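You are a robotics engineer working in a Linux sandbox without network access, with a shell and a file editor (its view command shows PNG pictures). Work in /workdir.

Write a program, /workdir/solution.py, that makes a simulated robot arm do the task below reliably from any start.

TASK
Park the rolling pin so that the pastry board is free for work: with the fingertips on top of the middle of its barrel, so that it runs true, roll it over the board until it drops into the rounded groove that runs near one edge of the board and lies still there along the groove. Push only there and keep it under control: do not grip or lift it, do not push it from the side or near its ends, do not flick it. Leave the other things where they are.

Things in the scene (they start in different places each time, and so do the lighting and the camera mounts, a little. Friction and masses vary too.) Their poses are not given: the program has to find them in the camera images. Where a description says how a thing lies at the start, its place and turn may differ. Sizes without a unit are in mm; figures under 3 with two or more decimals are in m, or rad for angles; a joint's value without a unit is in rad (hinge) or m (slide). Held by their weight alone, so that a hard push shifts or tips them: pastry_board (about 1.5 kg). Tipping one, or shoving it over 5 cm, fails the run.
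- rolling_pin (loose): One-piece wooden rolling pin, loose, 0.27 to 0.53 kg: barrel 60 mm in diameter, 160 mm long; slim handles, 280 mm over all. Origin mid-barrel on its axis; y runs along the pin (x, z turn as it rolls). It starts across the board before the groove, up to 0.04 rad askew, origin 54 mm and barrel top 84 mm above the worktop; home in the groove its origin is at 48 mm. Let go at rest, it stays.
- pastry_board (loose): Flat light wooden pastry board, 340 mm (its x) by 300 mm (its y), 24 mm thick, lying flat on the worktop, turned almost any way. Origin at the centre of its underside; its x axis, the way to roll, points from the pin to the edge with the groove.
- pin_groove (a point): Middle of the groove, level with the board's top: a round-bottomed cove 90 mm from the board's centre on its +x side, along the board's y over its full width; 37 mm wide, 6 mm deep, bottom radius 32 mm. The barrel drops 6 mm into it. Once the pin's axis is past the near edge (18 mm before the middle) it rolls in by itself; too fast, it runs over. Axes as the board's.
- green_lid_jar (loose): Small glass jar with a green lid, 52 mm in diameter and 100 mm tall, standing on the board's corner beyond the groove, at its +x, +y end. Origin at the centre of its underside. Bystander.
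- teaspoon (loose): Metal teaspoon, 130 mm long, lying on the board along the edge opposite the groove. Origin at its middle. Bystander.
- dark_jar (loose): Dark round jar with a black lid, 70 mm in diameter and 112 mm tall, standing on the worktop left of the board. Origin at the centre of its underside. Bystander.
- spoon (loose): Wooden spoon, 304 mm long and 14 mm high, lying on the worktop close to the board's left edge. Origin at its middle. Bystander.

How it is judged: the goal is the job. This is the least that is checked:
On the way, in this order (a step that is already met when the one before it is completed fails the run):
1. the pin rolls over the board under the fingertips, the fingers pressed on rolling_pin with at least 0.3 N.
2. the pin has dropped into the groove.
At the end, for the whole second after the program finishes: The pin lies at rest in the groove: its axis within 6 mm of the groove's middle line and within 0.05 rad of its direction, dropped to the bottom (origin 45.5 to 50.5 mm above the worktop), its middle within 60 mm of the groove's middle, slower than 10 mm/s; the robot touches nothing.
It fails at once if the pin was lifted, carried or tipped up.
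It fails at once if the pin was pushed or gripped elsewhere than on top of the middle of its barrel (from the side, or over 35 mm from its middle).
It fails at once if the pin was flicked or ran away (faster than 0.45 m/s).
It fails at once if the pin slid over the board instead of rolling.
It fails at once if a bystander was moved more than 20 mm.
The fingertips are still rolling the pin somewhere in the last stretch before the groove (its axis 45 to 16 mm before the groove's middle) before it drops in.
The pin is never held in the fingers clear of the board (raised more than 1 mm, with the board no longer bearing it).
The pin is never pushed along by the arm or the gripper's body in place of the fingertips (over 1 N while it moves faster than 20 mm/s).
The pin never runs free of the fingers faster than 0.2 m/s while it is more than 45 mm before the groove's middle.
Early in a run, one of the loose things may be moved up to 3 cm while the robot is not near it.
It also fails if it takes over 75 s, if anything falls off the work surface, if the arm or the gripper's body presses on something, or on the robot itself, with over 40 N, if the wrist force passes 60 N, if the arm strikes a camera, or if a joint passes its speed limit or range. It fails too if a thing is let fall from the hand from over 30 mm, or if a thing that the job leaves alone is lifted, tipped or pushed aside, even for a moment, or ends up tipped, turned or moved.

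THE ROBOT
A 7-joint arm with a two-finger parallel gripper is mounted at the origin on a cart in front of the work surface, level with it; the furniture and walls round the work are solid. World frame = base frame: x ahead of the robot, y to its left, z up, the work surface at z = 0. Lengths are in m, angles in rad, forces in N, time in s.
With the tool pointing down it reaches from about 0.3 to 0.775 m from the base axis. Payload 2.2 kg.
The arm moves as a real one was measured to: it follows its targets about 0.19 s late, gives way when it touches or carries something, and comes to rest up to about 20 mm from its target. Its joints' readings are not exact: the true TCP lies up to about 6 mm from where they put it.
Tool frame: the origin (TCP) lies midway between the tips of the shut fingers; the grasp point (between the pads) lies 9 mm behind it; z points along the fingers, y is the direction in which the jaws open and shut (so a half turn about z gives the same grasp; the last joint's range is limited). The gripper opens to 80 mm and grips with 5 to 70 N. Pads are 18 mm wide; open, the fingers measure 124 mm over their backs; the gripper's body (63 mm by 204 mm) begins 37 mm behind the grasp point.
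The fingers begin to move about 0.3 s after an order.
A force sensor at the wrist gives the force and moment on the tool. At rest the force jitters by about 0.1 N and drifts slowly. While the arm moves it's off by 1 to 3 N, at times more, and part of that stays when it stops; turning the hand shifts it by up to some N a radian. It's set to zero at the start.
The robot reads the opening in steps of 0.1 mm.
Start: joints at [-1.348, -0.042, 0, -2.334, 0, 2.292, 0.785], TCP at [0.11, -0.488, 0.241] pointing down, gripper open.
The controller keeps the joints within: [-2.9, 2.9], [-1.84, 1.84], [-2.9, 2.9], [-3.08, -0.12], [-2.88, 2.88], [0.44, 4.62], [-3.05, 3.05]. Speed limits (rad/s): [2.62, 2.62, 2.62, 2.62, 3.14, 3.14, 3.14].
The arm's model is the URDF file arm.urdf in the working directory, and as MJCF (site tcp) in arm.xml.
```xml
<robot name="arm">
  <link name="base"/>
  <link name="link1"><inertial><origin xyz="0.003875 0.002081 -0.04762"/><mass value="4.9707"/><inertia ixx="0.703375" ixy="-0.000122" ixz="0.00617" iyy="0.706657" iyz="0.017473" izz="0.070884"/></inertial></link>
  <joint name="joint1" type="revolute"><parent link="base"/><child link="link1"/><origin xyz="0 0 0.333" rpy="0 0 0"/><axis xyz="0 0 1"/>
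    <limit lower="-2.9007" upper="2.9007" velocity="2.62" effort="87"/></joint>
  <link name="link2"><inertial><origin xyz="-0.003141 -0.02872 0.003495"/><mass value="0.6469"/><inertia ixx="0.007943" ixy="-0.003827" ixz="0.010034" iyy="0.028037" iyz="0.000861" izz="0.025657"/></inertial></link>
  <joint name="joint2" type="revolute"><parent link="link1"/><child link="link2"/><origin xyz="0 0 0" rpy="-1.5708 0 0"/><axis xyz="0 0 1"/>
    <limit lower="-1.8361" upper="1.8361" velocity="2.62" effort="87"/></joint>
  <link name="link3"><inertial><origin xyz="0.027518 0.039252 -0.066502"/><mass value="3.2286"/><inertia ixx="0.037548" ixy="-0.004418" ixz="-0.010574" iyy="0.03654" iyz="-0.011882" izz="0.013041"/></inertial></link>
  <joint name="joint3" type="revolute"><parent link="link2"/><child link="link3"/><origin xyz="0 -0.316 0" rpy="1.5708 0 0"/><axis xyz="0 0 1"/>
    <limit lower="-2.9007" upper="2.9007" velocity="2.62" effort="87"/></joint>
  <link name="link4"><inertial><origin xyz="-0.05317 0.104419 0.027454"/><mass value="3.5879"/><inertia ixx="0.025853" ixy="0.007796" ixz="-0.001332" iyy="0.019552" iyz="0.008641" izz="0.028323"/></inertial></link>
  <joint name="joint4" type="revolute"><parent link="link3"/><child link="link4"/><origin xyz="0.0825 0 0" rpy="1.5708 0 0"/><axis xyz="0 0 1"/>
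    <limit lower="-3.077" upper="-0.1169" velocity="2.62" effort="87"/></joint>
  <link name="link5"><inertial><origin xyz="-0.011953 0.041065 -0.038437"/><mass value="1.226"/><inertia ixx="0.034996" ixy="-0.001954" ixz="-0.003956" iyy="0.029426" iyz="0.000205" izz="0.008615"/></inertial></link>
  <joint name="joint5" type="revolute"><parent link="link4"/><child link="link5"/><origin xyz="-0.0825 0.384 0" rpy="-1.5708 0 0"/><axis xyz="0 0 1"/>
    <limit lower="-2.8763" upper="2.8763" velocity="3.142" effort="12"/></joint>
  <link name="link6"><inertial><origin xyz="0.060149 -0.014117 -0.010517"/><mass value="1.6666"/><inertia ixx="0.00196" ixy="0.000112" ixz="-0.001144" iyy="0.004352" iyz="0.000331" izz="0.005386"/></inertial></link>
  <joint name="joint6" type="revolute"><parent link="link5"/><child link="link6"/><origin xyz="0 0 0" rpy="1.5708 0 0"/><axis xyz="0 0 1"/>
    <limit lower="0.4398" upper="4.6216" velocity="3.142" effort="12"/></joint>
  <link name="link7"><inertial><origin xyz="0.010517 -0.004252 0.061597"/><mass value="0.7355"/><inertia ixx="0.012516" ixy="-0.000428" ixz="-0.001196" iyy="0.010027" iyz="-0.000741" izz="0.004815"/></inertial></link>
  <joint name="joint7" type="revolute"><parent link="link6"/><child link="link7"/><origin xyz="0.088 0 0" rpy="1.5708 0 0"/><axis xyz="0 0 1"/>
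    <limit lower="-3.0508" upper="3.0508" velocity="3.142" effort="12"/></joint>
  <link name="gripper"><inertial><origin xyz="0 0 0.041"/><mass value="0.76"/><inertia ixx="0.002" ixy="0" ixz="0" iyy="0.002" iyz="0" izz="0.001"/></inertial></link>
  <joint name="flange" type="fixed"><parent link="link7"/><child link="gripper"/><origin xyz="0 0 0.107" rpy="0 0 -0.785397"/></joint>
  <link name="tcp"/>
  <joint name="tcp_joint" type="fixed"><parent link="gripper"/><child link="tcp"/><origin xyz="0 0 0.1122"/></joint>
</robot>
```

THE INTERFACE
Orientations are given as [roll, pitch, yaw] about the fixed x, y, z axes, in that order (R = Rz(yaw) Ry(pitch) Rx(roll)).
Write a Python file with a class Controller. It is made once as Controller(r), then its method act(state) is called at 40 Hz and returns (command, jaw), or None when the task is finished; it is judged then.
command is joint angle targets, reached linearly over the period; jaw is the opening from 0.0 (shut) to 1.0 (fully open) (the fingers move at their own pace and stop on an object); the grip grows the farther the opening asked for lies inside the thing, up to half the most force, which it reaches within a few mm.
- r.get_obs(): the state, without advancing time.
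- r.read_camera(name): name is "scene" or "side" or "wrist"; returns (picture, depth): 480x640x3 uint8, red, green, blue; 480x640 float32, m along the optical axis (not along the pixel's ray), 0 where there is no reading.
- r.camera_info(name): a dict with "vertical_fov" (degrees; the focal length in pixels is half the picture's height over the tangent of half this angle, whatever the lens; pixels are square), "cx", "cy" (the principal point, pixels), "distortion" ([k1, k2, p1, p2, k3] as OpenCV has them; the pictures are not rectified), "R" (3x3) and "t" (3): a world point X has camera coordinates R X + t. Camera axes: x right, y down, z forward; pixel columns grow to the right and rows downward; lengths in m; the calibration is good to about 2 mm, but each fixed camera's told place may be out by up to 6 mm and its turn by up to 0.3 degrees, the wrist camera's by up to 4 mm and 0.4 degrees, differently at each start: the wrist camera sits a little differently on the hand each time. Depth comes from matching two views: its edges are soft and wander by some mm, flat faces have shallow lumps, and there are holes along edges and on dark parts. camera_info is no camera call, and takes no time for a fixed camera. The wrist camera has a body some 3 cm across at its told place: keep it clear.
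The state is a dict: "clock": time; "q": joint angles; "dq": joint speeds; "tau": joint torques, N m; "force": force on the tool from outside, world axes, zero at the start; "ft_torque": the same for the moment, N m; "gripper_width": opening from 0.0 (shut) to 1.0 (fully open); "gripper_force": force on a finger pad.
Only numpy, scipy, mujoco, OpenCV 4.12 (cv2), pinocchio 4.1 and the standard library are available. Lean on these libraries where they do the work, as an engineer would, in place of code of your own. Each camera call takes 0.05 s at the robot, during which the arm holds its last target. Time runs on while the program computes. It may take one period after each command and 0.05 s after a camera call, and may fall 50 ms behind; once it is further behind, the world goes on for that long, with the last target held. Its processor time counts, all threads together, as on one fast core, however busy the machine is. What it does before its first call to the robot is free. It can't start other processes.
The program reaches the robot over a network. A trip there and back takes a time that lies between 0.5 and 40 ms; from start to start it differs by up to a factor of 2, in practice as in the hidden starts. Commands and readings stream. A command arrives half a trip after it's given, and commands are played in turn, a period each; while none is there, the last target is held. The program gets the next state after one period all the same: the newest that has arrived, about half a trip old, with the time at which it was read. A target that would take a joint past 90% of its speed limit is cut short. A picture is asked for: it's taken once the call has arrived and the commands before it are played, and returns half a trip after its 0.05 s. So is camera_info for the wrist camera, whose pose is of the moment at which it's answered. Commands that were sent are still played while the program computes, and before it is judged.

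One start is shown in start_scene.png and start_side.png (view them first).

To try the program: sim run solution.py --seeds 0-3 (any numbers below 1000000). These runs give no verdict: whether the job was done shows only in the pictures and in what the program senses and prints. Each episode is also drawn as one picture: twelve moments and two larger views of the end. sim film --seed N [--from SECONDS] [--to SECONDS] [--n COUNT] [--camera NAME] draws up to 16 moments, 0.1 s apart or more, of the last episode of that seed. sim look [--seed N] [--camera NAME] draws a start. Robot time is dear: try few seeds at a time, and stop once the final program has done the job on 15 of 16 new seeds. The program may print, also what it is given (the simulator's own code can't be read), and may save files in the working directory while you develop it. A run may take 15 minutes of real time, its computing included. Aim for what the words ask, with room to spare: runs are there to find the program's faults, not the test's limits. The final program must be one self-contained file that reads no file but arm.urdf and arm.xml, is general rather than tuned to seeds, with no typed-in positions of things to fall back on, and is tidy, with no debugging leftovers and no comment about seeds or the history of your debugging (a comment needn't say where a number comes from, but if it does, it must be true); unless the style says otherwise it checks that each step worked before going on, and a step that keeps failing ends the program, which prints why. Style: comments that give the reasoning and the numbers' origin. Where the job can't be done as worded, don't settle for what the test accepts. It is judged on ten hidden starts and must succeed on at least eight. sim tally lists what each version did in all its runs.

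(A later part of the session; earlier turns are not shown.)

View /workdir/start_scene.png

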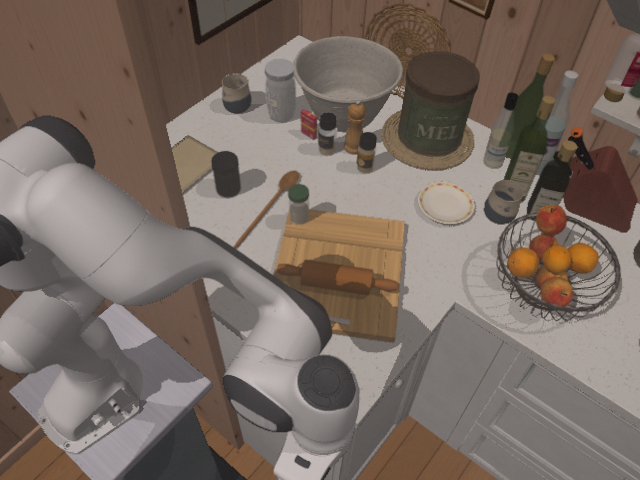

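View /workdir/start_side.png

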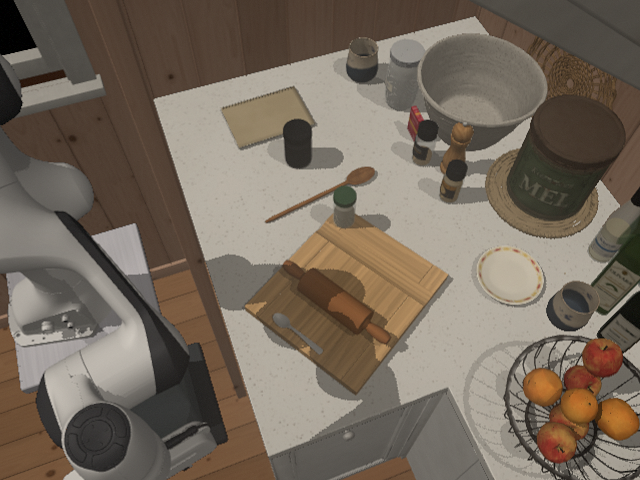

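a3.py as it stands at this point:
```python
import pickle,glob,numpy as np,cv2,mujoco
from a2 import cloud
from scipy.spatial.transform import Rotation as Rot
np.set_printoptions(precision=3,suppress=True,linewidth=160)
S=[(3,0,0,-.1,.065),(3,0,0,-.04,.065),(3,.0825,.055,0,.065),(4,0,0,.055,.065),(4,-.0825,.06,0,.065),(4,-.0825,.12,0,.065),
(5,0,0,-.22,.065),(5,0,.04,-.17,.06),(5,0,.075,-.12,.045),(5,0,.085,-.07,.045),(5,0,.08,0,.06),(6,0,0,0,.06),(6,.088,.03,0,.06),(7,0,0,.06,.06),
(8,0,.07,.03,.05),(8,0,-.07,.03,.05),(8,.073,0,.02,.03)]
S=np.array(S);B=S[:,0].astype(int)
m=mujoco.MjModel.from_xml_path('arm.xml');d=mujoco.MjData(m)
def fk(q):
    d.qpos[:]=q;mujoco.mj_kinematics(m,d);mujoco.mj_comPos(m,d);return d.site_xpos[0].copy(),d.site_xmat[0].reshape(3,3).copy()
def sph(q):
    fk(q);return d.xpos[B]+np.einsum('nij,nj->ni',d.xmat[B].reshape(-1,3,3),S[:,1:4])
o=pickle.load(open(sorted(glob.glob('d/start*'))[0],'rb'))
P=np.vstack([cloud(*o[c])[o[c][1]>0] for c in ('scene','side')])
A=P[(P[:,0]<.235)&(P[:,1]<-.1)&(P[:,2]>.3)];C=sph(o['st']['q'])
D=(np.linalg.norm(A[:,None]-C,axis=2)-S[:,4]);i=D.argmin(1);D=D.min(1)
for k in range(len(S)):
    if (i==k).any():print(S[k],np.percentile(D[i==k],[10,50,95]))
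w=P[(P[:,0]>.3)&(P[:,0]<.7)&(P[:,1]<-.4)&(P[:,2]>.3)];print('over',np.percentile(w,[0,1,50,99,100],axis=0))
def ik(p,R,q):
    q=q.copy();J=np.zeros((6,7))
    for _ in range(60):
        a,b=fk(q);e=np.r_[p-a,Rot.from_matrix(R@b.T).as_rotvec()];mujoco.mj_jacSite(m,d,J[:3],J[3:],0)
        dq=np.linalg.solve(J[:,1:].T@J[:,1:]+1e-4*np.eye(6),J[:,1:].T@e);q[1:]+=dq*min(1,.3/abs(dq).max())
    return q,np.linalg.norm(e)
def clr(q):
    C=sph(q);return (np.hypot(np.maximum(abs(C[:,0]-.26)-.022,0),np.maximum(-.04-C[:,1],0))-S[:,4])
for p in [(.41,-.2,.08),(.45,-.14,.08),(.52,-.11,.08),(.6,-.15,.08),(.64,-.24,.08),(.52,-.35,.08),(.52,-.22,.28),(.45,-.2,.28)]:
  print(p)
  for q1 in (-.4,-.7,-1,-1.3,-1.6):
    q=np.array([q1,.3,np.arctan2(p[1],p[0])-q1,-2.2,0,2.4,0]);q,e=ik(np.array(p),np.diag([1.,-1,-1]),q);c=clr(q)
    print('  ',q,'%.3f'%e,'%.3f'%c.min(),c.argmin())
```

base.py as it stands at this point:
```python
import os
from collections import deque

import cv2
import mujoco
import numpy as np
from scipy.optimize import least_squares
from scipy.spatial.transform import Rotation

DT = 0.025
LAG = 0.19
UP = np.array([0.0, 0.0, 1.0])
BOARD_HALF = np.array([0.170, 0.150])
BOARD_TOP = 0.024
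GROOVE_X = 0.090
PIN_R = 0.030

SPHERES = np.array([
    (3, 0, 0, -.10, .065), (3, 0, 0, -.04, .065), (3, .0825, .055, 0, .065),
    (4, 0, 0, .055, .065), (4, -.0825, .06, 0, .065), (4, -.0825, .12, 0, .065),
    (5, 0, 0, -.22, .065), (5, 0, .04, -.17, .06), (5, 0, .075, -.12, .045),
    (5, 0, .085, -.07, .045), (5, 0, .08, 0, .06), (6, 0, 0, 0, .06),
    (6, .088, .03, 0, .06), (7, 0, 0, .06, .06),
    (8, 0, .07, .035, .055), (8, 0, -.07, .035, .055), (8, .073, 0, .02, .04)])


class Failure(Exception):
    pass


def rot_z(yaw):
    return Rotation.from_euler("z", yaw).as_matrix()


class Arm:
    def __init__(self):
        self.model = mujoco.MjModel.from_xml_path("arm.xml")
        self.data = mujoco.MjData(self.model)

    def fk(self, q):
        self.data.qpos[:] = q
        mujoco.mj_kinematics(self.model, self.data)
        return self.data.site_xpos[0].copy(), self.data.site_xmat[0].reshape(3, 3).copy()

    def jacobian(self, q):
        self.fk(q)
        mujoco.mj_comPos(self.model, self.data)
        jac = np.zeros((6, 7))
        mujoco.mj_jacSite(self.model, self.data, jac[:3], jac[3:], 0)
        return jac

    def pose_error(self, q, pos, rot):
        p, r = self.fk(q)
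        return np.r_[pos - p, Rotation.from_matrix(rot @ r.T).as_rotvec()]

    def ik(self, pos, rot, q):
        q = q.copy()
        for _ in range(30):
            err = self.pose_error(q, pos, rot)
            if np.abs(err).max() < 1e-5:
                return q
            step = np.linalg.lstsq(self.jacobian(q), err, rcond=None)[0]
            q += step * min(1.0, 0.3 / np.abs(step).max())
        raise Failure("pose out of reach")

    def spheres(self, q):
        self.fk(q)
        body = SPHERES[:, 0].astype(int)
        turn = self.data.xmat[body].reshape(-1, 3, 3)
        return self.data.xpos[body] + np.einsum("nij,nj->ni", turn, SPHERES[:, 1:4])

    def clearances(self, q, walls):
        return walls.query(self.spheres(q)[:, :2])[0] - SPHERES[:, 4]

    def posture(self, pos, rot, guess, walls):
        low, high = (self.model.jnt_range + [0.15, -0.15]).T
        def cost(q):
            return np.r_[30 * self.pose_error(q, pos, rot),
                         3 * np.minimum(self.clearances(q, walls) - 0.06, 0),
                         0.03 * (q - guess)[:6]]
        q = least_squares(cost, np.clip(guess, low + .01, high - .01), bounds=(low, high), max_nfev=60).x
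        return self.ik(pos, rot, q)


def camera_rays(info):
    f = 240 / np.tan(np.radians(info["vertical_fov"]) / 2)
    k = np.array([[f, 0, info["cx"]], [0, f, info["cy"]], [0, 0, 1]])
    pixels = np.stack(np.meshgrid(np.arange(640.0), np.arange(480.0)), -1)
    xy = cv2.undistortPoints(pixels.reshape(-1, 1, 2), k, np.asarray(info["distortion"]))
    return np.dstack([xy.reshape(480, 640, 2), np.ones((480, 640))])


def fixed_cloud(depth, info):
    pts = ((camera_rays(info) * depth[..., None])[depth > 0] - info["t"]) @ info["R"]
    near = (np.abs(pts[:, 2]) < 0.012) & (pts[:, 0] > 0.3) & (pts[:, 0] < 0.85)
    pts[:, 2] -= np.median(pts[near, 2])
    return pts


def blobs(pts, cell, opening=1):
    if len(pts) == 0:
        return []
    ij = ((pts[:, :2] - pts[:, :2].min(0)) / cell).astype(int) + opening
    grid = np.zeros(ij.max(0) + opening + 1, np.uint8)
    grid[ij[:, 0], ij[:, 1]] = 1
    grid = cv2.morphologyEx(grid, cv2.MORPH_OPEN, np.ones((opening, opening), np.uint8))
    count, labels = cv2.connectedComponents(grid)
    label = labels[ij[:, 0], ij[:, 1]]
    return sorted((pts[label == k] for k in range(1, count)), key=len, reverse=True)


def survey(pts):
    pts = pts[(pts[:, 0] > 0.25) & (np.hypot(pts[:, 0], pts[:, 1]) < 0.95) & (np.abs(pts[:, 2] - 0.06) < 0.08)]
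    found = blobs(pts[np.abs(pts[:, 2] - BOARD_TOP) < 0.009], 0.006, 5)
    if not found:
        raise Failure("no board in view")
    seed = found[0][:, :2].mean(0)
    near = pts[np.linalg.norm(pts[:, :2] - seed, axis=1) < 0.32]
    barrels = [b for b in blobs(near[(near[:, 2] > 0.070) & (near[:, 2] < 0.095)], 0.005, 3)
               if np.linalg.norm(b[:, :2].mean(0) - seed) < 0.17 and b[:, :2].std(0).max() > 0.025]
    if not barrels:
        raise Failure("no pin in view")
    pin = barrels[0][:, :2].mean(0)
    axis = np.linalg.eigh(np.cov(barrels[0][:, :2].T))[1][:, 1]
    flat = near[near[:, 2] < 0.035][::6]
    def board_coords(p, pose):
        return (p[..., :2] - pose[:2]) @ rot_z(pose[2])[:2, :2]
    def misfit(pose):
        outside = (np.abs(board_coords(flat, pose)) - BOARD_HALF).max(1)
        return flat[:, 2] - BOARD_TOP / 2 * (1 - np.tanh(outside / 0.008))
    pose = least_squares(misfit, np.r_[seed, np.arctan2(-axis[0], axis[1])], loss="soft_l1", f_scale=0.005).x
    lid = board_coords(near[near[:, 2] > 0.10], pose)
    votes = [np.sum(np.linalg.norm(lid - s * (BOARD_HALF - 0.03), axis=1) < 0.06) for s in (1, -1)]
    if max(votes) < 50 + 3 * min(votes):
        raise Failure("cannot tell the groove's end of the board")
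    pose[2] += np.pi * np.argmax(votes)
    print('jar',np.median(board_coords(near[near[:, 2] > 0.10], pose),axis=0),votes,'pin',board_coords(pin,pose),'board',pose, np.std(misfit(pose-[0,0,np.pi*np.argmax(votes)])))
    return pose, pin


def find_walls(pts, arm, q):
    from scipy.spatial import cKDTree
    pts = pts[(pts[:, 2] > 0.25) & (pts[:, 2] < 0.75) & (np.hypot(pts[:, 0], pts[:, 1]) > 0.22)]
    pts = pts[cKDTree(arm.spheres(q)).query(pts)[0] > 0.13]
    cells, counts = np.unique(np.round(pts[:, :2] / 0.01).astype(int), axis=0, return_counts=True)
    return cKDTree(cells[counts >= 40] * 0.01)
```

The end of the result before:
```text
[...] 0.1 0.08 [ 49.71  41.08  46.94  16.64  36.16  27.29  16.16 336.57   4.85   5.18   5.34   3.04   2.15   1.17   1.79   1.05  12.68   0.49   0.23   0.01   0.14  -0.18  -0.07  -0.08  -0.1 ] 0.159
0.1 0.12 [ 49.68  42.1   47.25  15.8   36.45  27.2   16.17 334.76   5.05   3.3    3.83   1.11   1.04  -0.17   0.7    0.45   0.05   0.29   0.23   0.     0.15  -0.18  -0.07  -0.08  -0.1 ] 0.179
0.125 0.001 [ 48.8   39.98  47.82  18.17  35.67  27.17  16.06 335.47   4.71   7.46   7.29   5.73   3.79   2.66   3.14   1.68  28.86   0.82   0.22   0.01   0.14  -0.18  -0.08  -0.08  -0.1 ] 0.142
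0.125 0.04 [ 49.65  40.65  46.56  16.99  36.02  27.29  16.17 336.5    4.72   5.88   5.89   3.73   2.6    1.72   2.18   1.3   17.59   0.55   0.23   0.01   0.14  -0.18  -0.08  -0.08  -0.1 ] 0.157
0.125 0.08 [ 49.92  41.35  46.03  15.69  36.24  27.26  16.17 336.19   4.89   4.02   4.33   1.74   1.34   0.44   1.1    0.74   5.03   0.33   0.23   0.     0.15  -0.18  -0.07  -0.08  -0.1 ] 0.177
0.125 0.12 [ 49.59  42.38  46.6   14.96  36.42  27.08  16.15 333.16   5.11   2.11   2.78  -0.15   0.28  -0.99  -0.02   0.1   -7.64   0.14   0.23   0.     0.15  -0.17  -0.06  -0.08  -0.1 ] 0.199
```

```bash
cd /workdir; head -12 a6.py > a7.py; cat >> a7.py <<'E'
V=savgol_filter(DQ,5,2,axis=0) if 0 else DQ
E=np.array([np.interp(t-.085,t,C[:,j]) for j in range(7)]).T-Q
K=[np.diag([47,39,49,19,35,27,16])+330*j[:3].T@j[:3]+4.7*j[3:].T@j[3:] for j in J]
D=[np.diag([8.5,8.5,7.5,4.6,3,3.9,1.8])+38*j[:3].T@j[:3]+1.1*j[3:].T@j[3:] for j in J]
U=np.array([k@e-d_@v for k,e,d_,v in zip(K,E,D,V)])
for j in range(7):
    k=(t>1)&(t<21.2)
    for lo,hi in((.008,.04),(.04,.15),(.15,2)):
        a,b=k&(V[:,j]>lo)&(V[:,j]<hi),k&(-V[:,j]>lo)&(-V[:,j]<hi)
        f=lambda x:'%5.2f/%.2f(%3d)'%(np.median(x),x.std(),len(x)) if len(x) else '      -       '
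        print(j+1,lo,f(U[a,j]),f(U[b,j]),' tau',f(T[a,j]),f(T[b,j]))
# fingers
b,pin=pics.pop()
for im,dep,ci,st in pics[1:]:
    P=(camera_rays(ci)*dep[...,None]-ci['t'])@ci['R'];p,R=arm.fk(st['q']);L=(P[dep>0]-p)@R*1e3
    print(R.T@(-ci['R'].T@ci['t']-p)*1e3)
    for z in (-30,-20,-15,-10,-6,-3):
        k=(abs(L[:,2]-z)<1.5)&(abs(L[:,0])<25)&(abs(L[:,1])<45);print('   ',z,k.sum(),np.percentile(L[k,1],[1,10,50,90,99]),np.median(L[k,0]))
    if st['clock']>12:break
E
python a7.py
```

```text
1 0.008  0.35/0.16( 55) -1.56/0.29( 58)  tau  0.64/0.13( 55) -1.41/0.27( 58)
1 0.04  0.28/0.30( 37) -1.58/0.15( 85)  tau  0.57/0.15( 37) -1.66/0.21( 85)
1 0.15  0.47/0.16( 46)       -         tau  0.60/0.09( 46)       -       
2 0.008 -0.19/0.30(162) -2.61/0.37( 21)  tau -0.16/0.24(162) -2.72/0.32( 21)
2 0.04 -0.09/0.33(160) -2.46/0.21( 62)  tau -0.13/0.27(160) -2.60/0.18( 62)
2 0.15 -0.14/0.21( 64)       -         tau -0.19/0.15( 64)       -       
3 0.008  1.24/0.13( 86) -0.27/0.15(142)  tau  1.45/0.16( 86) -0.07/0.14(142)
3 0.04  1.29/0.40( 16) -0.10/0.31( 30)  tau  1.24/0.31( 16)  0.08/0.26( 30)
3 0.15  1.16/0.20(100) -0.11/0.13( 50)  tau  0.74/0.29(100) -0.04/0.12( 50)
4 0.008  1.81/0.14(180) -0.02/0.26(  8)  tau  1.68/0.10(180) -0.16/0.21(  8)
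4 0.04  1.89/0.19(116) -0.19/0.20( 48)  tau  1.64/0.12(116) -0.19/0.15( 48)
4 0.15       -              -         tau       -              -       
5 0.008  0.68/0.08(  7) -0.90/0.08(136)  tau  0.66/0.03(  7) -0.99/0.04(136)
5 0.04  0.79/0.06( 11) -1.02/0.15(117)  tau  0.65/0.04( 11) -0.97/0.06(117)
5 0.15       -        -0.81/0.04( 51)  tau       -        -0.90/0.05( 51)
6 0.008  0.73/0.10(164) -0.74/0.10( 32)  tau  0.57/0.05(164) -0.87/0.04( 32)
6 0.04  0.76/0.23(123) -0.86/0.16( 42)  tau  0.56/0.05(123) -0.87/0.04( 42)
6 0.15       -              -         tau       -              -       
7 0.008  0.63/0.09( 48) -0.40/0.08( 91)  tau  0.53/0.04( 48) -0.55/0.04( 91)
7 0.04  0.63/0.06( 39) -0.39/0.03( 21)  tau  0.54/0.04( 39) -0.53/0.05( 21)
7 0.15       -        -0.49/0.05( 97)  tau       -        -0.47/0.04( 97)
[ 73.14  -2.3  -92.25]
    -30 1206 [-23.9  -18.57 -10.97  20.22  25.32] 6.236797000595139
    -20 1496 [-18.84 -10.44   5.11  13.03  20.52] 1.8308589790022527
    -15 941 [-17.38 -10.68   0.9   12.45  18.54] 5.5263876483954055
    -10 667 [-19.32 -10.83  -0.39  12.74  18.9 ] 5.545338530851148
    -6 476 [-18.75 -10.74   1.87  13.4   21.69] 5.465148271985639
    -3 172 [-20.   -12.34   0.76  14.36  16.6 ] 4.587180583416233
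[ 73.14  -2.3  -92.25]
    -30 1172 [-23.92 -18.74   1.26  20.15  26.21] 6.237262285935351
    -20 1514 [-20.49 -10.74   4.41  12.62  19.54] 1.6381067372451232
    -15 966 [-19.87 -11.22   0.6   12.58  18.91] 5.433406439736823
    -10 739 [-18.65 -11.05  -1.15  12.61  18.37] 5.65297825204776
    -6 536 [-14.78 -10.68   1.88  13.59  17.19] 5.535522943689419
    -3 185 [-15.99 -12.56   1.97  15.14  29.36] 4.598572913831675
[ 73.12  -2.3  -92.24]
    -30 1204 [-23.97 -18.74  13.74  20.12  26.86] 6.265308896121455
    -20 1506 [-18.18 -11.03  -1.44  12.95  23.09] 1.7925618788307187
    -15 978 [-18.55 -10.78   0.8   12.31  17.28] 5.476353605027265
    -10 740 [-16.02 -10.67  -0.76  13.15  21.  ] 5.621159226844441
    -6 561 [-14.54 -10.36   1.1   13.49  20.84] 5.391548415736743
    -3 195 [-14.86 -11.94   1.7   14.99  21.96] 4.431376165115851
```

```bash
cd /workdir; cat > solution.py <<'E'
"""Roll the rolling pin over the pastry board into its groove.

A pin rolled from above moves half as far as the hand, so the fingertips cross
its top as it goes and one stroke carries it only some 30 mm. The program
therefore works in strokes: look, set the shut fingertips down just behind the
top of the barrel's middle, press, roll, stop, lift. The last stroke lowers the
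pin into the groove under the fingers.

The jaws' direction lies along the way of rolling. The wrist camera then looks
along the pin and sees both it and the groove, and the hand's long body passes
well inside the jar on the board's corner.

Lengths are in m, angles in rad, forces in N.
"""
from collections import deque
from dataclasses import dataclass

import cv2
import mujoco
import numpy as np
from scipy.optimize import least_squares
from scipy.spatial import cKDTree
from scipy.spatial.transform import Rotation

DT = 0.025
UP = np.array([0.0, 0.0, 1.0])

# Sizes from the task's description.
BOARD_HALF = np.array([0.170, 0.150])
BOARD_TOP = 0.024
GROOVE_X = 0.090
GROOVE_HALF_WIDTH = 0.0185
GROOVE_DEPTH = 0.006
GROOVE_R = 0.032
PIN_R = 0.030
BARREL_HALF = 0.080

# The shut fingertips are some 20 mm long in the way of rolling. In a stroke of
# 28 mm they go from 14 mm behind the pin's axis to 14 mm ahead of it, and so
# touch the barrel within about 10 degrees of its top.
STROKE = 0.028
# The last stroke starts with the pin 10 mm short of the groove's near edge,
# where it can still be let go, and may be a little longer than the others.
LAST_STROKE = 0.029
LONGEST_STROKE = 0.033
HAND_SPEED = 0.035     # mean while rolling; the pin goes half as fast
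PRESS = 7.0            # well above the force sensor's 1 to 3 N of error in motion
FORCE_LIMIT = 25.0     # more than this is a collision
LIFT = 0.014           # fingertips above the barrel between strokes
VIEW_HEIGHT = 0.19     # sees pin and groove together; the jar's lid is at 0.124
WALL_GAP = 0.06        # wanted between the arm and anything tall
TIME_LIMIT = 66.0      # no stroke (about 6 s) starts later: 75 s are allowed

# Spheres round the arm: body number in arm.xml, centre in that body, radius.
# Checked against depth pictures of the arm; the last one is the wrist camera.
SPHERES = np.array([
    (3, 0, 0, -.10, .065), (3, 0, 0, -.04, .065), (3, .0825, .055, 0, .065),
    (4, 0, 0, .055, .065), (4, -.0825, .06, 0, .065), (4, -.0825, .12, 0, .065),
    (5, 0, 0, -.22, .065), (5, 0, .04, -.17, .06), (5, 0, .075, -.12, .045),
    (5, 0, .085, -.07, .045), (5, 0, .08, 0, .06), (6, 0, 0, 0, .06),
    (6, .088, .03, 0, .06), (7, 0, 0, .06, .06),
    (8, 0, .07, .035, .06), (8, 0, -.07, .035, .06), (8, .073, 0, .02, .04)])


class Failure(Exception):
    """A step did not work; the text says why."""


def rot_z(yaw):
    return Rotation.from_euler("z", yaw).as_matrix()


def ease(duration):
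    """Shares of a move, one per period, that start and end at rest."""
    count = max(int(np.ceil(duration / DT)), 1)
    u = np.arange(1, count + 1) / count
    return u * u * (3 - 2 * u)


# --------------------------------------------------------------------- the arm

class Arm:
    """Kinematics, from arm.xml."""

    def __init__(self):
        self.model = mujoco.MjModel.from_xml_path("arm.xml")
        self.data = mujoco.MjData(self.model)

    def fk(self, q):
        self.data.qpos[:] = q
        mujoco.mj_kinematics(self.model, self.data)
        return self.data.site_xpos[0].copy(), self.data.site_xmat[0].reshape(3, 3).copy()

    def jacobian(self, q):
        self.fk(q)
        mujoco.mj_comPos(self.model, self.data)
        jac = np.zeros((6, 7))
        mujoco.mj_jacSite(self.model, self.data, jac[:3], jac[3:], 0)
        return jac

    def pose_error(self, q, pos, rot):
        p, r = self.fk(q)
        return np.r_[pos - p, Rotation.from_matrix(rot @ r.T).as_rotvec()]

    def ik(self, pos, rot, seed):
        """The joint angles nearest the seed that give this tool pose."""
        q = seed.copy()
        for _ in range(30):
            error = self.pose_error(q, pos, rot)
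            if np.abs(error).max() < 1e-6:
                return q
            step = np.linalg.lstsq(self.jacobian(q), error, rcond=None)[0]
            q += step * min(1.0, 0.3 / np.abs(step).max())
        raise Failure("a pose is out of reach")

    def spheres(self, q):
        self.fk(q)
        body = SPHERES[:, 0].astype(int)
        turn = self.data.xmat[body].reshape(-1, 3, 3)
        return self.data.xpos[body] + np.einsum("nij,nj->ni", turn, SPHERES[:, 1:4])

    def clearances(self, q, walls):
        return walls.query(self.spheres(q)[:, :2])[0] - SPHERES[:, 4]

    def posture(self, pos, rot, seed, walls):
        """Like ik, but with the elbow swung as far as needed to clear the walls."""
        def cost(q):  # the pose first, then the gap, then staying near the seed
            return np.r_[30 * self.pose_error(q, pos, rot),
                         3 * np.minimum(self.clearances(q, walls) - WALL_GAP, 0),
                         0.05 * (q - seed)[:6]]

        low, high = (self.model.jnt_range + [0.15, -0.15]).T
        start = np.clip(seed, low + 0.01, high - 0.01)
        return self.ik(pos, rot, least_squares(cost, start, bounds=(low, high), max_nfev=60).x)


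class Servo:
    """Turns wanted joint angles and a downward push into targets for the soft arm.

    The arm acts as a spring and damper in joint and in tool space, with dry
    friction that leaves some 7 mm of slack either way: half a stroke. The
    figures were fitted to logged targets, angles and torques of this arm. The
    target is offset so that the spring supplies damping, friction and push.
    """
    JOINT_SPRING = np.diag([47, 39, 49, 19, 35, 27, 16])
    TOOL_SPRING = np.diag([330] * 3 + [4.7] * 3)
    JOINT_DAMPER = np.diag([8.5, 8.5, 7.5, 4.6, 3.0, 3.9, 1.8])
    TOOL_DAMPER = np.diag([38] * 3 + [1.1] * 3)
    FRICTION = np.array([1.0, 1.2, 0.75, 0.95, 0.85, 0.75, 0.52])
    BIAS = np.array([-0.55, -1.35, 0.55, 0.85, -0.1, 0.0, 0.1])
    DELAY = 3  # periods before a target acts

    def __init__(self, arm, q):
        self.arm = arm
        self.wanted = deque([q] * (self.DELAY + 1), maxlen=self.DELAY + 1)
        self.integral = np.zeros(7)

    def target(self, wanted, q, push=None):
        speed = (wanted - self.wanted[-1]) / DT
        self.wanted.append(wanted)
        error = self.wanted[0] - q
        jac = self.arm.jacobian(q)
        spring = self.JOINT_SPRING + jac.T @ self.TOOL_SPRING @ jac
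        damper = self.JOINT_DAMPER + jac.T @ self.TOOL_DAMPER @ jac
        torque = self.BIAS + damper @ speed
        if push is not None:
            # On the pin, height is the pin's affair: do not correct it.
            error = error - np.linalg.pinv(jac)[:, 2] * (jac[2] @ error)
            torque = torque - jac[2] * push
        # Cancelling a little less than all the friction keeps the arm from hunting.
        torque = torque + 0.85 * self.FRICTION * np.tanh((speed + 3.0 * error) / 0.015)
        self.integral = np.clip(self.integral + 1.0 * DT * spring @ error,
                                -self.FRICTION, self.FRICTION)
        return wanted + 0.6 * error + np.linalg.solve(spring, torque + self.integral)


# ------------------------------------------------ the survey, by fixed cameras

def camera_rays(info, skip):
    """Undistorted rays of unit depth for every skip-th pixel."""
    f = 240 / np.tan(np.radians(info["vertical_fov"]) / 2)
    matrix = np.array([[f, 0, info["cx"]], [0, f, info["cy"]], [0, 0, 1]])
    pixels = np.dstack(np.meshgrid(np.arange(0.0, 640, skip), np.arange(0.0, 480, skip)))
    xy = cv2.undistortPoints(pixels.reshape(-1, 1, 2), matrix, np.asarray(info["distortion"]))
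    return np.c_[xy.reshape(-1, 2), np.ones(len(xy))]


def world_points(depth, info, skip):
    depth = depth[::skip, ::skip].reshape(-1, 1)
    return ((camera_rays(info, skip) * depth)[depth[:, 0] > 0] - info["t"]) @ info["R"]


def levelled(pts):
    """Take out a fixed camera's error in height: the worktop is at z = 0."""
    worktop = (np.abs(pts[:, 2]) < 0.012) & (pts[:, 0] > 0.3) & (pts[:, 0] < 0.85)
    return pts - UP * np.median(pts[worktop, 2])


def blobs(pts, cell, opening):
    """Patches of points as seen from above, largest first, without thin parts."""
    if len(pts) == 0:
        return []
    i, j = (((pts[:, :2] - pts[:, :2].min(0)) / cell).astype(int) + opening).T
    grid = np.zeros((i.max() + opening + 1, j.max() + opening + 1), np.uint8)
    grid[i, j] = 1
    grid = cv2.morphologyEx(grid, cv2.MORPH_OPEN, np.ones((opening, opening), np.uint8))
    count, labels = cv2.connectedComponents(grid)
    return sorted((pts[labels[i, j] == k] for k in range(1, count)), key=len, reverse=True)


def find_walls(pts, arm, q):
    """Ground plan (1 cm cells) of all that stands as high as the forearm."""
    pts = pts[(pts[:, 2] > 0.25) & (pts[:, 2] < 0.75) & (np.hypot(pts[:, 0], pts[:, 1]) > 0.22)]
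    pts = pts[cKDTree(arm.spheres(q)).query(pts)[0] > 0.13]  # not the arm itself
    cells, counts = np.unique(np.round(pts[:, :2] / 0.01), axis=0, return_counts=True)
    return cKDTree(cells[counts >= 12] * 0.01)  # stray points at depth edges are sparser


@dataclass
class Frame:
    """The groove's frame: origin in its middle, x the way to roll, z up."""
    origin: np.ndarray
    yaw: float

    @property
    def axes(self):
        return rot_z(self.yaw)

    def local(self, pts):
        return (pts - self.origin) @ self.axes

    def world(self, point):
        return self.origin + self.axes @ point


def find_board(pts):
    """The groove's frame and the pin's middle (world), both good to about 1 cm."""
    pts = pts[(pts[:, 0] > 0.25) & (np.hypot(pts[:, 0], pts[:, 1]) < 0.95)
              & (pts[:, 2] > -0.02) & (pts[:, 2] < 0.14)]
    slabs = blobs(pts[np.abs(pts[:, 2] - BOARD_TOP) < 0.009], 0.008, 3)
    if not slabs:
        raise Failure("no board in view")
    middle = slabs[0][:, :2].mean(0)
    pts = pts[np.linalg.norm(pts[:, :2] - middle, axis=1) < 0.32]

    # The barrel's top is the one long patch at its height on the board.
    barrels = [b[:, :2] for b in blobs(pts[np.abs(pts[:, 2] - 0.082) < 0.014], 0.007, 3)
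               if np.linalg.norm(b[:, :2].mean(0) - middle) < 0.15 and b[:, :2].std(0).max() > 0.025]
    if not barrels:
        raise Failure("no pin in view on the board")
    along = np.linalg.eigh(np.cov(barrels[0].T))[1][:, 1]

    def on_board(p, pose):
        return (p[:, :2] - pose[:2]) @ rot_z(pose[2])[:2, :2]

    def misfit(pose):  # a raised rectangle, its edges as soft as the depth's
        outside = (np.abs(on_board(low, pose)) - BOARD_HALF).max(1)
        return low[:, 2] - BOARD_TOP / 2 * (1 - np.tanh(outside / 0.008))

    low = pts[pts[:, 2] < 0.035][::2]
    pose = least_squares(misfit, np.r_[middle, np.arctan2(-along[0], along[1])],
                         loss="soft_l1", f_scale=0.005).x

    # The groove is too shallow for these cameras, but the jar marks its end.
    tall = on_board(pts[pts[:, 2] > 0.10], pose)
    votes = [np.sum(np.linalg.norm(tall - side * (BOARD_HALF - 0.035), axis=1) < 0.07)
             for side in (1, -1)]
    if max(votes) < 15 + 3 * min(votes):
        raise Failure("cannot tell which end of the board has the groove")
    yaw = pose[2] + np.pi * np.argmax(votes)
    groove = np.r_[pose[:2], BOARD_TOP] + GROOVE_X * rot_z(yaw)[:, 0]
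    return Frame(groove, yaw), np.r_[barrels[0].mean(0), BOARD_TOP + PIN_R]


# ------------------------------------------- close looks, by the wrist camera

@dataclass
class Pin:
    middle: np.ndarray  # on its axis, in the groove's frame
    skew: float         # its turn against the groove
    height: float       # of its axis above the board as seen in the same picture

    @property
    def parked(self):
        """Seated well within what is asked (6 mm aside, 2.5 mm high, 0.05 rad)."""
        return (abs(self.middle[0]) < 0.004 and abs(self.skew) < 0.035
                and self.height < PIN_R - GROOVE_DEPTH + 0.002)


def board_plane(pts):
    """Coefficients of z = a x + b y + c for the board's top, in the groove's frame."""
    pts = pts[(np.abs(pts[:, 0] + GROOVE_X) < 0.16) & (np.abs(pts[:, 1]) < 0.13)
              & (np.abs(pts[:, 2]) < 0.013)][::4]
    if len(pts) < 500:
        raise Failure("the wrist camera does not see the board")
    design = np.c_[pts[:, :2], np.ones(len(pts))]
    return least_squares(lambda c: design @ c - pts[:, 2], [0, 0, np.median(pts[:, 2])],
                         loss="cauchy", f_scale=0.0007).x


def find_groove(cloud, frame):
    """The frame, corrected by fitting the cove's profile to the board's depth."""
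    pts = frame.local(cloud)
    plane = board_plane(pts)
    pts[:, 2] -= pts[:, :2] @ plane[:2] + plane[2]
    pts = pts[(np.abs(pts[:, 0]) < 0.06) & (np.abs(pts[:, 1]) < 0.11) & (np.abs(pts[:, 2] + 0.003) < 0.006)]
    bottom = pts[pts[:, 2] < -0.6 * GROOVE_DEPTH]
    if len(bottom) < 200:
        raise Failure("the wrist camera does not see the groove")

    def misfit(line):
        across = np.minimum(np.abs(pts[:, 0] - line[0] + line[1] * pts[:, 1]), GROOVE_R)
        return pts[:, 2] - np.minimum(GROOVE_R - GROOVE_DEPTH - np.sqrt(GROOVE_R**2 - across**2), 0)

    fit = least_squares(misfit, [np.median(bottom[:, 0]), 0], loss="soft_l1", f_scale=0.001)
    if np.median(np.abs(fit.fun)) > 0.001:
        raise Failure("what the wrist camera sees does not match the groove")
    return Frame(frame.world([fit.x[0], 0, plane[2]]), frame.yaw + fit.x[1])


def find_pin(cloud, frame, guess, camera_side):
    """Fit the barrel near the guessed middle (in the groove's frame).

    Its place along its axis comes from the end under the camera (camera_side is
    the sign of y there), since the fingers hide the other.
    """
    pts = frame.local(cloud)
    plane = board_plane(pts)
    # From 42 mm above the board up there is barrel, but neither handles nor spoon.
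    pts = pts[(np.abs(pts[:, 0] - guess[0]) < 0.065) & (np.abs(pts[:, 1] - guess[1]) < 0.125)
              & (pts[:, 2] > 0.042) & (pts[:, 2] < 0.066)]
    inner = pts[np.abs(pts[:, 1] - guess[1]) < BARREL_HALF - 0.015][::2]
    if len(inner) < 300:
        raise Failure("the wrist camera does not see the pin")

    def misfit(axis, p):
        x, z, skew, slope = axis
        y = p[:, 1] - guess[1]
        return np.hypot(p[:, 0] - x + skew * y, p[:, 2] - z - slope * y) - PIN_R

    fit = least_squares(misfit, [np.median(inner[:, 0]), PIN_R, 0, 0], args=(inner,),
                        loss="cauchy", f_scale=0.001)
    if np.median(np.abs(fit.fun)) > 0.0015:
        raise Failure("what the wrist camera sees does not match the pin")
    x, z, skew, slope = fit.x
    crown = pts[(np.abs(misfit(fit.x, pts)) < 0.002) & (pts[:, 2] > z + 0.7 * PIN_R)]
    y = camera_side * (np.percentile(camera_side * crown[:, 1], 99.5) - BARREL_HALF)
    middle = np.array([x - skew * (y - guess[1]), y, z + slope * (y - guess[1])])
    return Pin(middle, skew, middle[2] - middle[:2] @ plane[:2] - plane[2])


def split_off_fingers(cloud, pos, rot):
    """The cloud without the fingers, and the fingers' points in the tool frame."""
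    local = (cloud - pos) @ rot
    fingers = (local[:, 2] < 0.006) & (np.abs(local[:, 0]) < 0.03) & (np.abs(local[:, 1]) < 0.07)
    return cloud[~fingers], local[fingers]


def finger_offset(fingers):
    """Where the camera sees the middle of the shut fingers along the tool's y.

    The camera's told place is out by up to 4 mm; aiming the fingers as it sees
    them takes that out in the way of rolling, where it counts.
    """
    y = fingers[(fingers[:, 2] > -0.032) & (fingers[:, 2] < -0.012), 1]
    if len(y) < 100:
        raise Failure("the wrist camera does not see the fingers")
    return np.percentile(y, [10, 90]).mean()


# --------------------------------------------------------------------- the job

def sink(x):
    """How far the pin lies below its level on the board, x from the groove's middle.

    It tips in over the groove's edge, its axis on an arc about that edge.
    """
    past_edge = max(GROOVE_HALF_WIDTH - abs(x), 0.0)
    return min(PIN_R - np.sqrt(PIN_R**2 - past_edge**2), GROOVE_DEPTH)


def next_travel(x):
    """Signed travel of the next stroke for a pin at x: equal strokes, then the last."""
    if abs(x) <= LONGEST_STROKE:
        # Stop 1 mm short: the pin settles by itself, but pushed too far it would skid.
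        return -np.sign(x) * max(abs(x) - 0.001, 0.0)
    rest = abs(x) - LAST_STROKE
    return -np.sign(x) * rest / np.ceil(rest / STROKE - 0.1)


class Controller:
    """The steps are generators that yield one joint target per period."""

    def __init__(self, r):
        cv2.setNumThreads(1)
        self.robot = r
        self.arm = Arm()
        self.state = None
        self.servo = None
        self.frame = None        # the groove's
        self.rot = None          # the tool's turn, kept for the whole job
        self.track = None        # postures at both ends of the pin's way
        self.finger_y = 0.0
        self.tare = np.zeros(3)
        self.forces = deque(maxlen=4)
        self.program = self.run()

    def act(self, state):
        self.state = state
        self.forces.append(state["force"])
        target = next(self.program, None)
        return None if target is None else (target, 0.0)

    def run(self):
        self.servo = Servo(self.arm, self.state["q"])
        try:
            yield from self.park_pin()
        except Failure as failure:
            print("Stopped:", failure)
            yield from self.back_off()

    def park_pin(self):
        pin = yield from self.approach()
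        set_backs = 0
        while not pin.parked:
            if set_backs >= 4:
                raise Failure("the pin keeps failing to go where it is rolled")
            if self.state["clock"] > TIME_LIMIT:
                raise Failure("out of time with the pin %.0f mm from the groove" % abs(1e3 * pin.middle[0]))
            if np.linalg.norm((self.stroke_start(pin) - self.tip())[:2]) > 0.015:
                # Too far off to trust this look: move over the pin and look again.
                yield from self.glide(self.stroke_start(pin) + LIFT * UP, 0.8)
                pin = yield from self.look(pin.middle)
                set_backs += 1
                continue
            before = abs(pin.middle[0])
            expected = yield from self.stroke(pin)
            # Wait for the look above the start of the stroke that is to follow.
            yield from self.glide(self.stroke_start(expected) + LIFT * UP, 0.7)
            pin = yield from self.look(expected.middle)
            set_backs += abs(pin.middle[0]) > before - 0.003
        yield from self.glide(self.tip() + 0.05 * UP, 1.0)
        yield from self.hold(0.5)
        pin = yield from self.look(pin.middle)
        if not pin.parked:
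            raise Failure("the pin did not stay in the groove")
        print("Parked: %.1f mm from the groove's middle line, %.3f rad askew, axis %.1f mm above the board."
              % (1e3 * pin.middle[0], pin.skew, 1e3 * pin.height))

    # Getting to the pin

    def approach(self):
        """Find the board, measure it from above and stop just over the pin."""
        cloud = np.vstack([levelled(world_points(self.robot.read_camera(name)[1],
                                                 self.robot.camera_info(name), 2))
                           for name in ("side", "scene")])
        walls = find_walls(cloud, self.arm, self.state["q"])
        self.frame, pin_world = find_board(cloud)
        view = np.r_[(pin_world + self.frame.origin)[:2] / 2, VIEW_HEIGHT]
        self.rot, q_view = self.choose_turn(view, walls)
        yield from self.swing(q_view, walls, 0.15)
        yield from self.hold(0.3)

        cloud, fingers = self.wrist_cloud()
        self.finger_y = finger_offset(fingers)
        self.frame = find_groove(cloud, self.frame)
        pin = find_pin(cloud, self.frame, self.frame.local(pin_world), self.camera_side())

        way = self.frame.axes[:, 0] * np.sign(self.rot[:, 1] @ self.frame.axes[:, 0])
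        self.rot = np.c_[np.cross(way, -UP), way, -UP]
        ends = [pin.middle + [-STROKE / 2, 0, PIN_R], np.array([STROKE / 2, pin.middle[1], 2 * PIN_R])]
        postures = [self.arm.posture(self.frame.world(end), self.rot, q_view, walls) for end in ends]
        self.track = (ends[0][0], ends[1][0], *postures)
        if min(self.arm.clearances(q, walls).min() for q in postures) < 0.005:
            raise Failure("no room for the arm along the pin's way")
        yield from self.swing(self.joints_for(self.stroke_start(pin) + 1.5 * LIFT * UP), walls, 0.095)
        return (yield from self.look(pin.middle))

    def choose_turn(self, view, walls):
        """Of the two turns with the jaws along the way, the one that suits the last joint."""
        seed = np.array([-1.1, 0.5, 0.7, -2.2, -0.5, 2.5, 0.0])  # elbow out to the right
        x_axis = self.arm.fk(seed)[1][:, 0]
        options = []
        for way in (self.frame.axes[:, 0], -self.frame.axes[:, 0]):
            rot = np.c_[np.cross(way, -UP), way, -UP]
            options.append((np.arctan2(np.cross(rot[:, 0], x_axis)[2], rot[:, 0] @ x_axis), rot))
        seed[6], rot = min(options, key=lambda option: abs(option[0]))
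        return rot, self.arm.posture(view, rot, seed, walls)

    def swing(self, goal, walls, lowest):
        """A straight move in joint space, checked for walls and for the TCP's height."""
        start = self.servo.wanted[-1]
        path = [start + u * (goal - start) for u in ease(max(1.5, np.abs(goal - start).max() / 0.55))]
        if any(self.arm.clearances(q, walls).min() < 0.005 or self.arm.fk(q)[0][2] < lowest
               for q in path[::4]):
            raise Failure("no free way to the pin")
        for q in path:
            yield self.follow(q)

    # Looking

    def wrist_cloud(self):
        depth = self.robot.read_camera("wrist")[1]
        cloud = world_points(depth, self.robot.camera_info("wrist"), 2)
        return split_off_fingers(cloud, *self.arm.fk(self.state["q"]))

    def camera_side(self):
        return np.sign(self.rot[:, 0] @ self.frame.axes[:, 1])

    def look(self, guess):
        """Come to rest and measure the pin; a poor picture is taken again."""
        for tries_left in (2, 1, 0):
            yield from self.hold(0.2)
            try:
                cloud, _ = self.wrist_cloud()
                # Further off the groove is out of the picture; nearer, the pin hides it.
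                if 0.055 < abs(guess[0]) < 0.095:
                    guess_world = self.frame.world(guess)
                    self.frame = find_groove(cloud, self.frame)
                    guess = self.frame.local(guess_world)
                return find_pin(cloud, self.frame, guess, self.camera_side())
            except Failure:
                if not tries_left:
                    raise

    # Rolling. Places are those of the fingertips in the groove's frame.

    def stroke_start(self, pin):
        """On the barrel's top, behind the axis by half the coming stroke."""
        return pin.middle + [-next_travel(pin.middle[0]) / 2, 0, PIN_R]

    def stroke(self, pin):
        """Set down, roll, lift. Returns the pin as it should now lie."""
        travel = next_travel(pin.middle[0]) * np.array([1.0, pin.skew, 0.0])  # square to its axis
        start = self.stroke_start(pin)
        yield from self.glide(start + 0.007 * UP, 0.6)
        yield from self.touch(start)

        start[2] = self.tip()[2]
        push = 0.0
        for u in ease(0.4):
            push = u * PRESS
            yield self.reach(start, push)
        start[2] = self.tip()[2]

        # Roll, then stay a moment so that the pin is let go at rest.
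        x = pin.middle[0]
        light = 0
        for u in np.r_[ease(max(2 * abs(travel[0]) / HAND_SPEED, 0.6)), np.ones(12)]:
            place = start + 2 * u * travel - (sink(x + u * travel[0]) - sink(x)) * UP
            push = np.clip(push + 2.5 * DT * (PRESS - self.force()[2]), 0.0, 2 * PRESS)
            light = light + 1 if self.force()[2] < 1.0 else 0
            if light * DT > 0.4:  # the pin is no longer under the fingers: look again
                break
            yield self.reach(place, push)

        rolled = (self.tip() - start) * [0.5, 0.5, 0.0]
        for u in ease(0.4):
            yield self.reach(place, (1 - u) * push)
        yield from self.glide(np.r_[place[:2], max(place[2], self.tip()[2]) + LIFT], 0.6)
        return Pin(pin.middle + rolled - (sink(x + rolled[0]) - sink(x)) * UP, pin.skew, pin.height)

    def touch(self, top):
        """Go down at 15 mm/s until the barrel is felt; its seen height may be 8 mm out."""
        self.tare = np.mean(self.forces, axis=0)
        for height in np.arange(0.007, -0.016, -0.015 * DT):
            yield self.reach(top + height * UP, 0.0)
            if self.force()[2] > 2.0:
                return
        raise Failure("the fingertips did not meet the pin where it was seen")

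    # Moving

    def force(self):
        return np.mean(self.forces, axis=0) - self.tare

    def tip(self, q=None):
        pos, rot = self.arm.fk(self.state["q"] if q is None else q)
        return self.frame.local(pos + self.finger_y * rot[:, 1])

    def joints_for(self, place):
        x0, x1, q0, q1 = self.track
        seed = q0 + (q1 - q0) * (place[0] - x0) / (x1 - x0)
        return self.arm.ik(self.frame.world(place) - self.finger_y * self.rot[:, 1], self.rot, seed)

    def follow(self, q, push=None):
        if np.linalg.norm(self.force()) > FORCE_LIMIT:
            raise Failure("the hand ran into something")
        return self.servo.target(q, self.state["q"], push)

    def reach(self, place, push=None):
        return self.follow(self.joints_for(place), push)

    def glide(self, goal, duration):
        start = self.tip(self.servo.wanted[-1])
        for u in ease(duration):
            yield self.reach(start + u * (goal - start))

    def hold(self, duration):
        for _ in ease(duration):
            yield self.follow(self.servo.wanted[-1])

    def back_off(self):
        """After a failure: straight up by 4 cm, off whatever the fingers touch."""
        q = self.servo.wanted[-1]
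        rise = np.linalg.pinv(self.arm.jacobian(q))[:, 2] * 0.04
        for u in ease(1.2):
            yield self.servo.target(q + u * rise, self.state["q"])
E
cat > devtail.py <<'E'

import pickle,time
_C=Controller
class Controller(_C):
    def __init__(s,r):
        super().__init__(r);s.log=[];s.pics=[];s.push=None
    def follow(s,q,push=None):
        s.push=push;return super().follow(q,push)
    def wrist_cloud(s):
        c,f=super().wrist_cloud();s.pics.append((s.state['clock'],c.astype('f4'),f.astype('f4'),s.frame.origin,s.frame.yaw));return c,f
    def look(s,g):
        p=yield from super().look(g)
        print('t%.1f'%s.state['clock'],'exp',np.round(g*1e3,1),'pin',np.round(p.middle*1e3,1),'skew %.3f h %.1f'%(p.skew,p.height*1e3),'fr',np.round(s.frame.origin*1e3,1),'%.3f'%s.frame.yaw,'fy %.1f'%(s.finger_y*1e3))
        return p
    def stroke(s,pin):
        n=len(s.log);r=yield from super().stroke(pin)
        L=[l for l in s.log[n:] if l['push'] is not None and l['f'][2]>1.5]
        T=np.array([l['tip'] for l in L]);F=np.array([l['f'] for l in L]);d0=T[0]-pin.middle
        print('    stroke d0',np.round(d0*1e3,1),'dend %.1f'%(1e3*(d0[0]+(T[-1,0]-T[0,0])/2)),'yrange',np.round([(T[:,1].min()-pin.middle[1])*1e3,(T[:,1].max()-pin.middle[1])*1e3],1),'Fz',np.round(np.percentile(F[12:-12,2],[0,50,100]),1),'Fxy',np.round(abs(F[:,:2]).max(0),1),'vmax %.0f'%(abs(np.diff(T[:,0])).max()/DT*1e3))
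        return r
    def act(s,st):
        o=super().act(st)
        if o is None:
            pickle.dump((s.log,s.pics),open('d/r_%d.pkl'%(time.time()*1000),'wb'))
        elif s.frame is not None:
            s.log.append(dict(st=st,cmd=o[0],want=s.servo.wanted[-1],push=s.push,tip=s.tip(),ref=s.tip(s.servo.wanted[0]),f=s.force()@s.frame.axes,rot=s.arm.pose_error(st['q'],0,s.rot)[3:]))
        return o
E
cat > off.py <<'E'
# offline checks: perception on saved pictures, and the approach over many board poses
import solution as S,pickle,glob,numpy as np,time
from solution import *
np.set_printoptions(precision=3,suppress=True,linewidth=200)
arm=Arm()
for fn in sorted(glob.glob('d/start*')):
    o=pickle.load(open(fn,'rb'));cl=np.vstack([levelled(world_points(*o[c][1:],2)) for c in('side','scene')])
    w=find_walls(cl,arm,o['st']['q']);D=w.data;print(find_board(cl),D[(D[:,1]<-.025)&(D[:,0]<.9)].tolist())
log,pics=pickle.load(open(sorted(glob.glob('d/e1*'))[-1],'rb'));b,pin=pics.pop()
fr=Frame(np.r_[b[:2],.024]+.09*rot_z(b[2])[:,0],b[2]);pw=np.r_[pin,.054]
for i,(im,dep,ci,st) in enumerate(pics):
    t=time.time();p,R=arm.fk(st['q']);c,f=split_off_fingers(world_points(dep,ci,2),p,R)
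    g=find_groove(c,fr)
    if i==1:fr=g
    P=find_pin(c,fr,fr.local(pw),np.sign(R[:,0]@fr.axes[:,1]))
    print(fr.local(g.origin)*1e3,g.yaw,P.middle*1e3,'%.4f %.4f %.4f'%(P.skew,P.height,finger_offset(f)),fr.local(p)*1e3,time.time()-t)
rng=np.random.default_rng(0);res=[]
for k in range(150):
    c=Controller(None);yaw=rng.uniform(-np.pi,np.pi);ctr=np.array([.52,-.24,.024])+rng.uniform(-1,1,3)*[.035,.04,0]
    c.frame=Frame(ctr+.09*rot_z(yaw)[:,0],yaw);pin=np.array([-rng.uniform(.085,.18),rng.uniform(-.025,.025),.03])
    view=np.r_[(c.frame.world(pin)+c.frame.origin)[:2]/2,VIEW_HEIGHT];c.rot,qv=c.choose_turn(view,w)
    ends=[pin+[-.014,0,.03],np.array([.014,pin[1],.06])];ps=[arm.posture(c.frame.world(e),c.rot,qv,w) for e in ends];c.track=(ends[0][0],ends[1][0],*ps)
    q0=o['st']['q'];q1=c.joints_for(ends[0]+.021*UP);U=np.linspace(0,1,20)
    A=[q0+u*(qv-q0) for u in U];B=[qv+u*(q1-qv) for u in U];C=[c.joints_for(ends[0]+u*(ends[1]-ends[0])) for u in U]
    res.append([min(arm.clearances(q,w).min() for q in X) for X in(A,B,C)]+[min(arm.fk(q)[0][2] for q in X) for X in(A,B)]+[abs(ps[0]-ps[1]).max(),abs(q1-qv).max(),max(abs(q[6]) for q in A+B+C),max(q[1] for q in C),min(arm.spheres(q)[:14,2].min() for q in C),max(arm.spheres(q)[:,2].max() for q in A)])
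print(np.percentile(res,[0,5,50,95,100],axis=0))
E
OPENBLAS_NUM_THREADS=1 python off.py
```

```text
(Frame(origin=array([ 0.605, -0.186,  0.024]), yaw=np.float64(0.43898493066056965)), array([ 0.476, -0.252,  0.054])) [[0.24, -0.04], [0.24, -0.03], [0.25, -0.05], [0.25, -0.04], [0.25, -0.03], [0.26, -0.05], [0.26, -0.04], [0.26, -0.03], [0.27, -0.05], [0.27, -0.04], [0.27, -0.03]]
(Frame(origin=array([ 0.498, -0.175,  0.024]), yaw=np.float64(1.857568314111469)), array([ 0.499, -0.272,  0.054])) [[0.23, -0.04], [0.23, -0.03], [0.24, -0.05], [0.24, -0.04], [0.24, -0.03], [0.25, -0.05], [0.25, -0.04], [0.25, -0.03], [0.26, -0.05], [0.26, -0.04], [0.26, -0.03], [0.27, -0.04], [0.27, -0.03]]
[-6.987 -0.     3.024] 2.2803662307051393 [-117.088   21.762   33.751] -0.0052 0.0298 0.0010 [-48.011  18.636 152.23 ] 0.14807963371276855
[0. 0. 0.] 2.2784204420630005 [-109.524   24.223   30.786] -0.0306 0.0298 0.0011 [-47.504  18.153 153.082] 0.08283567428588867
[-0.37   0.    -0.411] 2.2811491400832673 [-109.625   25.189   30.589] -0.0325 0.0299 0.0011 [-102.985   18.893   76.3  ] 0.06957340240478516
[-0.222  0.    -0.355] 2.281119544145518 [-109.575   25.313   30.606] -0.0325 0.0299 0.0010 [-101.106   19.308   77.425] 0.07090926170349121
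[-0.059  0.    -0.691] 2.2834685315610557 [-112.295   25.113   30.281] -0.0324 0.0298 0.0012 [-106.074   22.349   59.976] 0.07457399368286133
[-0.107  0.    -0.613] 2.2820766242636723 [-104.134   24.346   30.139] -0.0351 0.0298 0.0010 [-90.103  21.142  59.527] 0.0747830867767334
[-0.29   0.    -0.418] 2.2815317629683918 [-101.842   23.833   30.437] -0.0327 0.0299 0.0009 [-84.506  13.946  79.614] 0.07406187057495117
[[0.056 0.046 0.023 0.104 0.102 0.251 0.143 0.785 0.596 0.243 0.674]
 [0.057 0.054 0.043 0.146 0.105 0.277 0.187 0.785 0.659 0.243 0.674]
 [0.058 0.059 0.06  0.172 0.105 0.471 0.299 1.013 0.808 0.243 0.674]
 [0.059 0.059 0.064 0.182 0.105 0.71  0.424 1.679 1.043 0.243 0.674]
 [0.059 0.059 0.07  0.187 0.105 0.885 0.82  1.854 1.313 0.243 0.674]]
```

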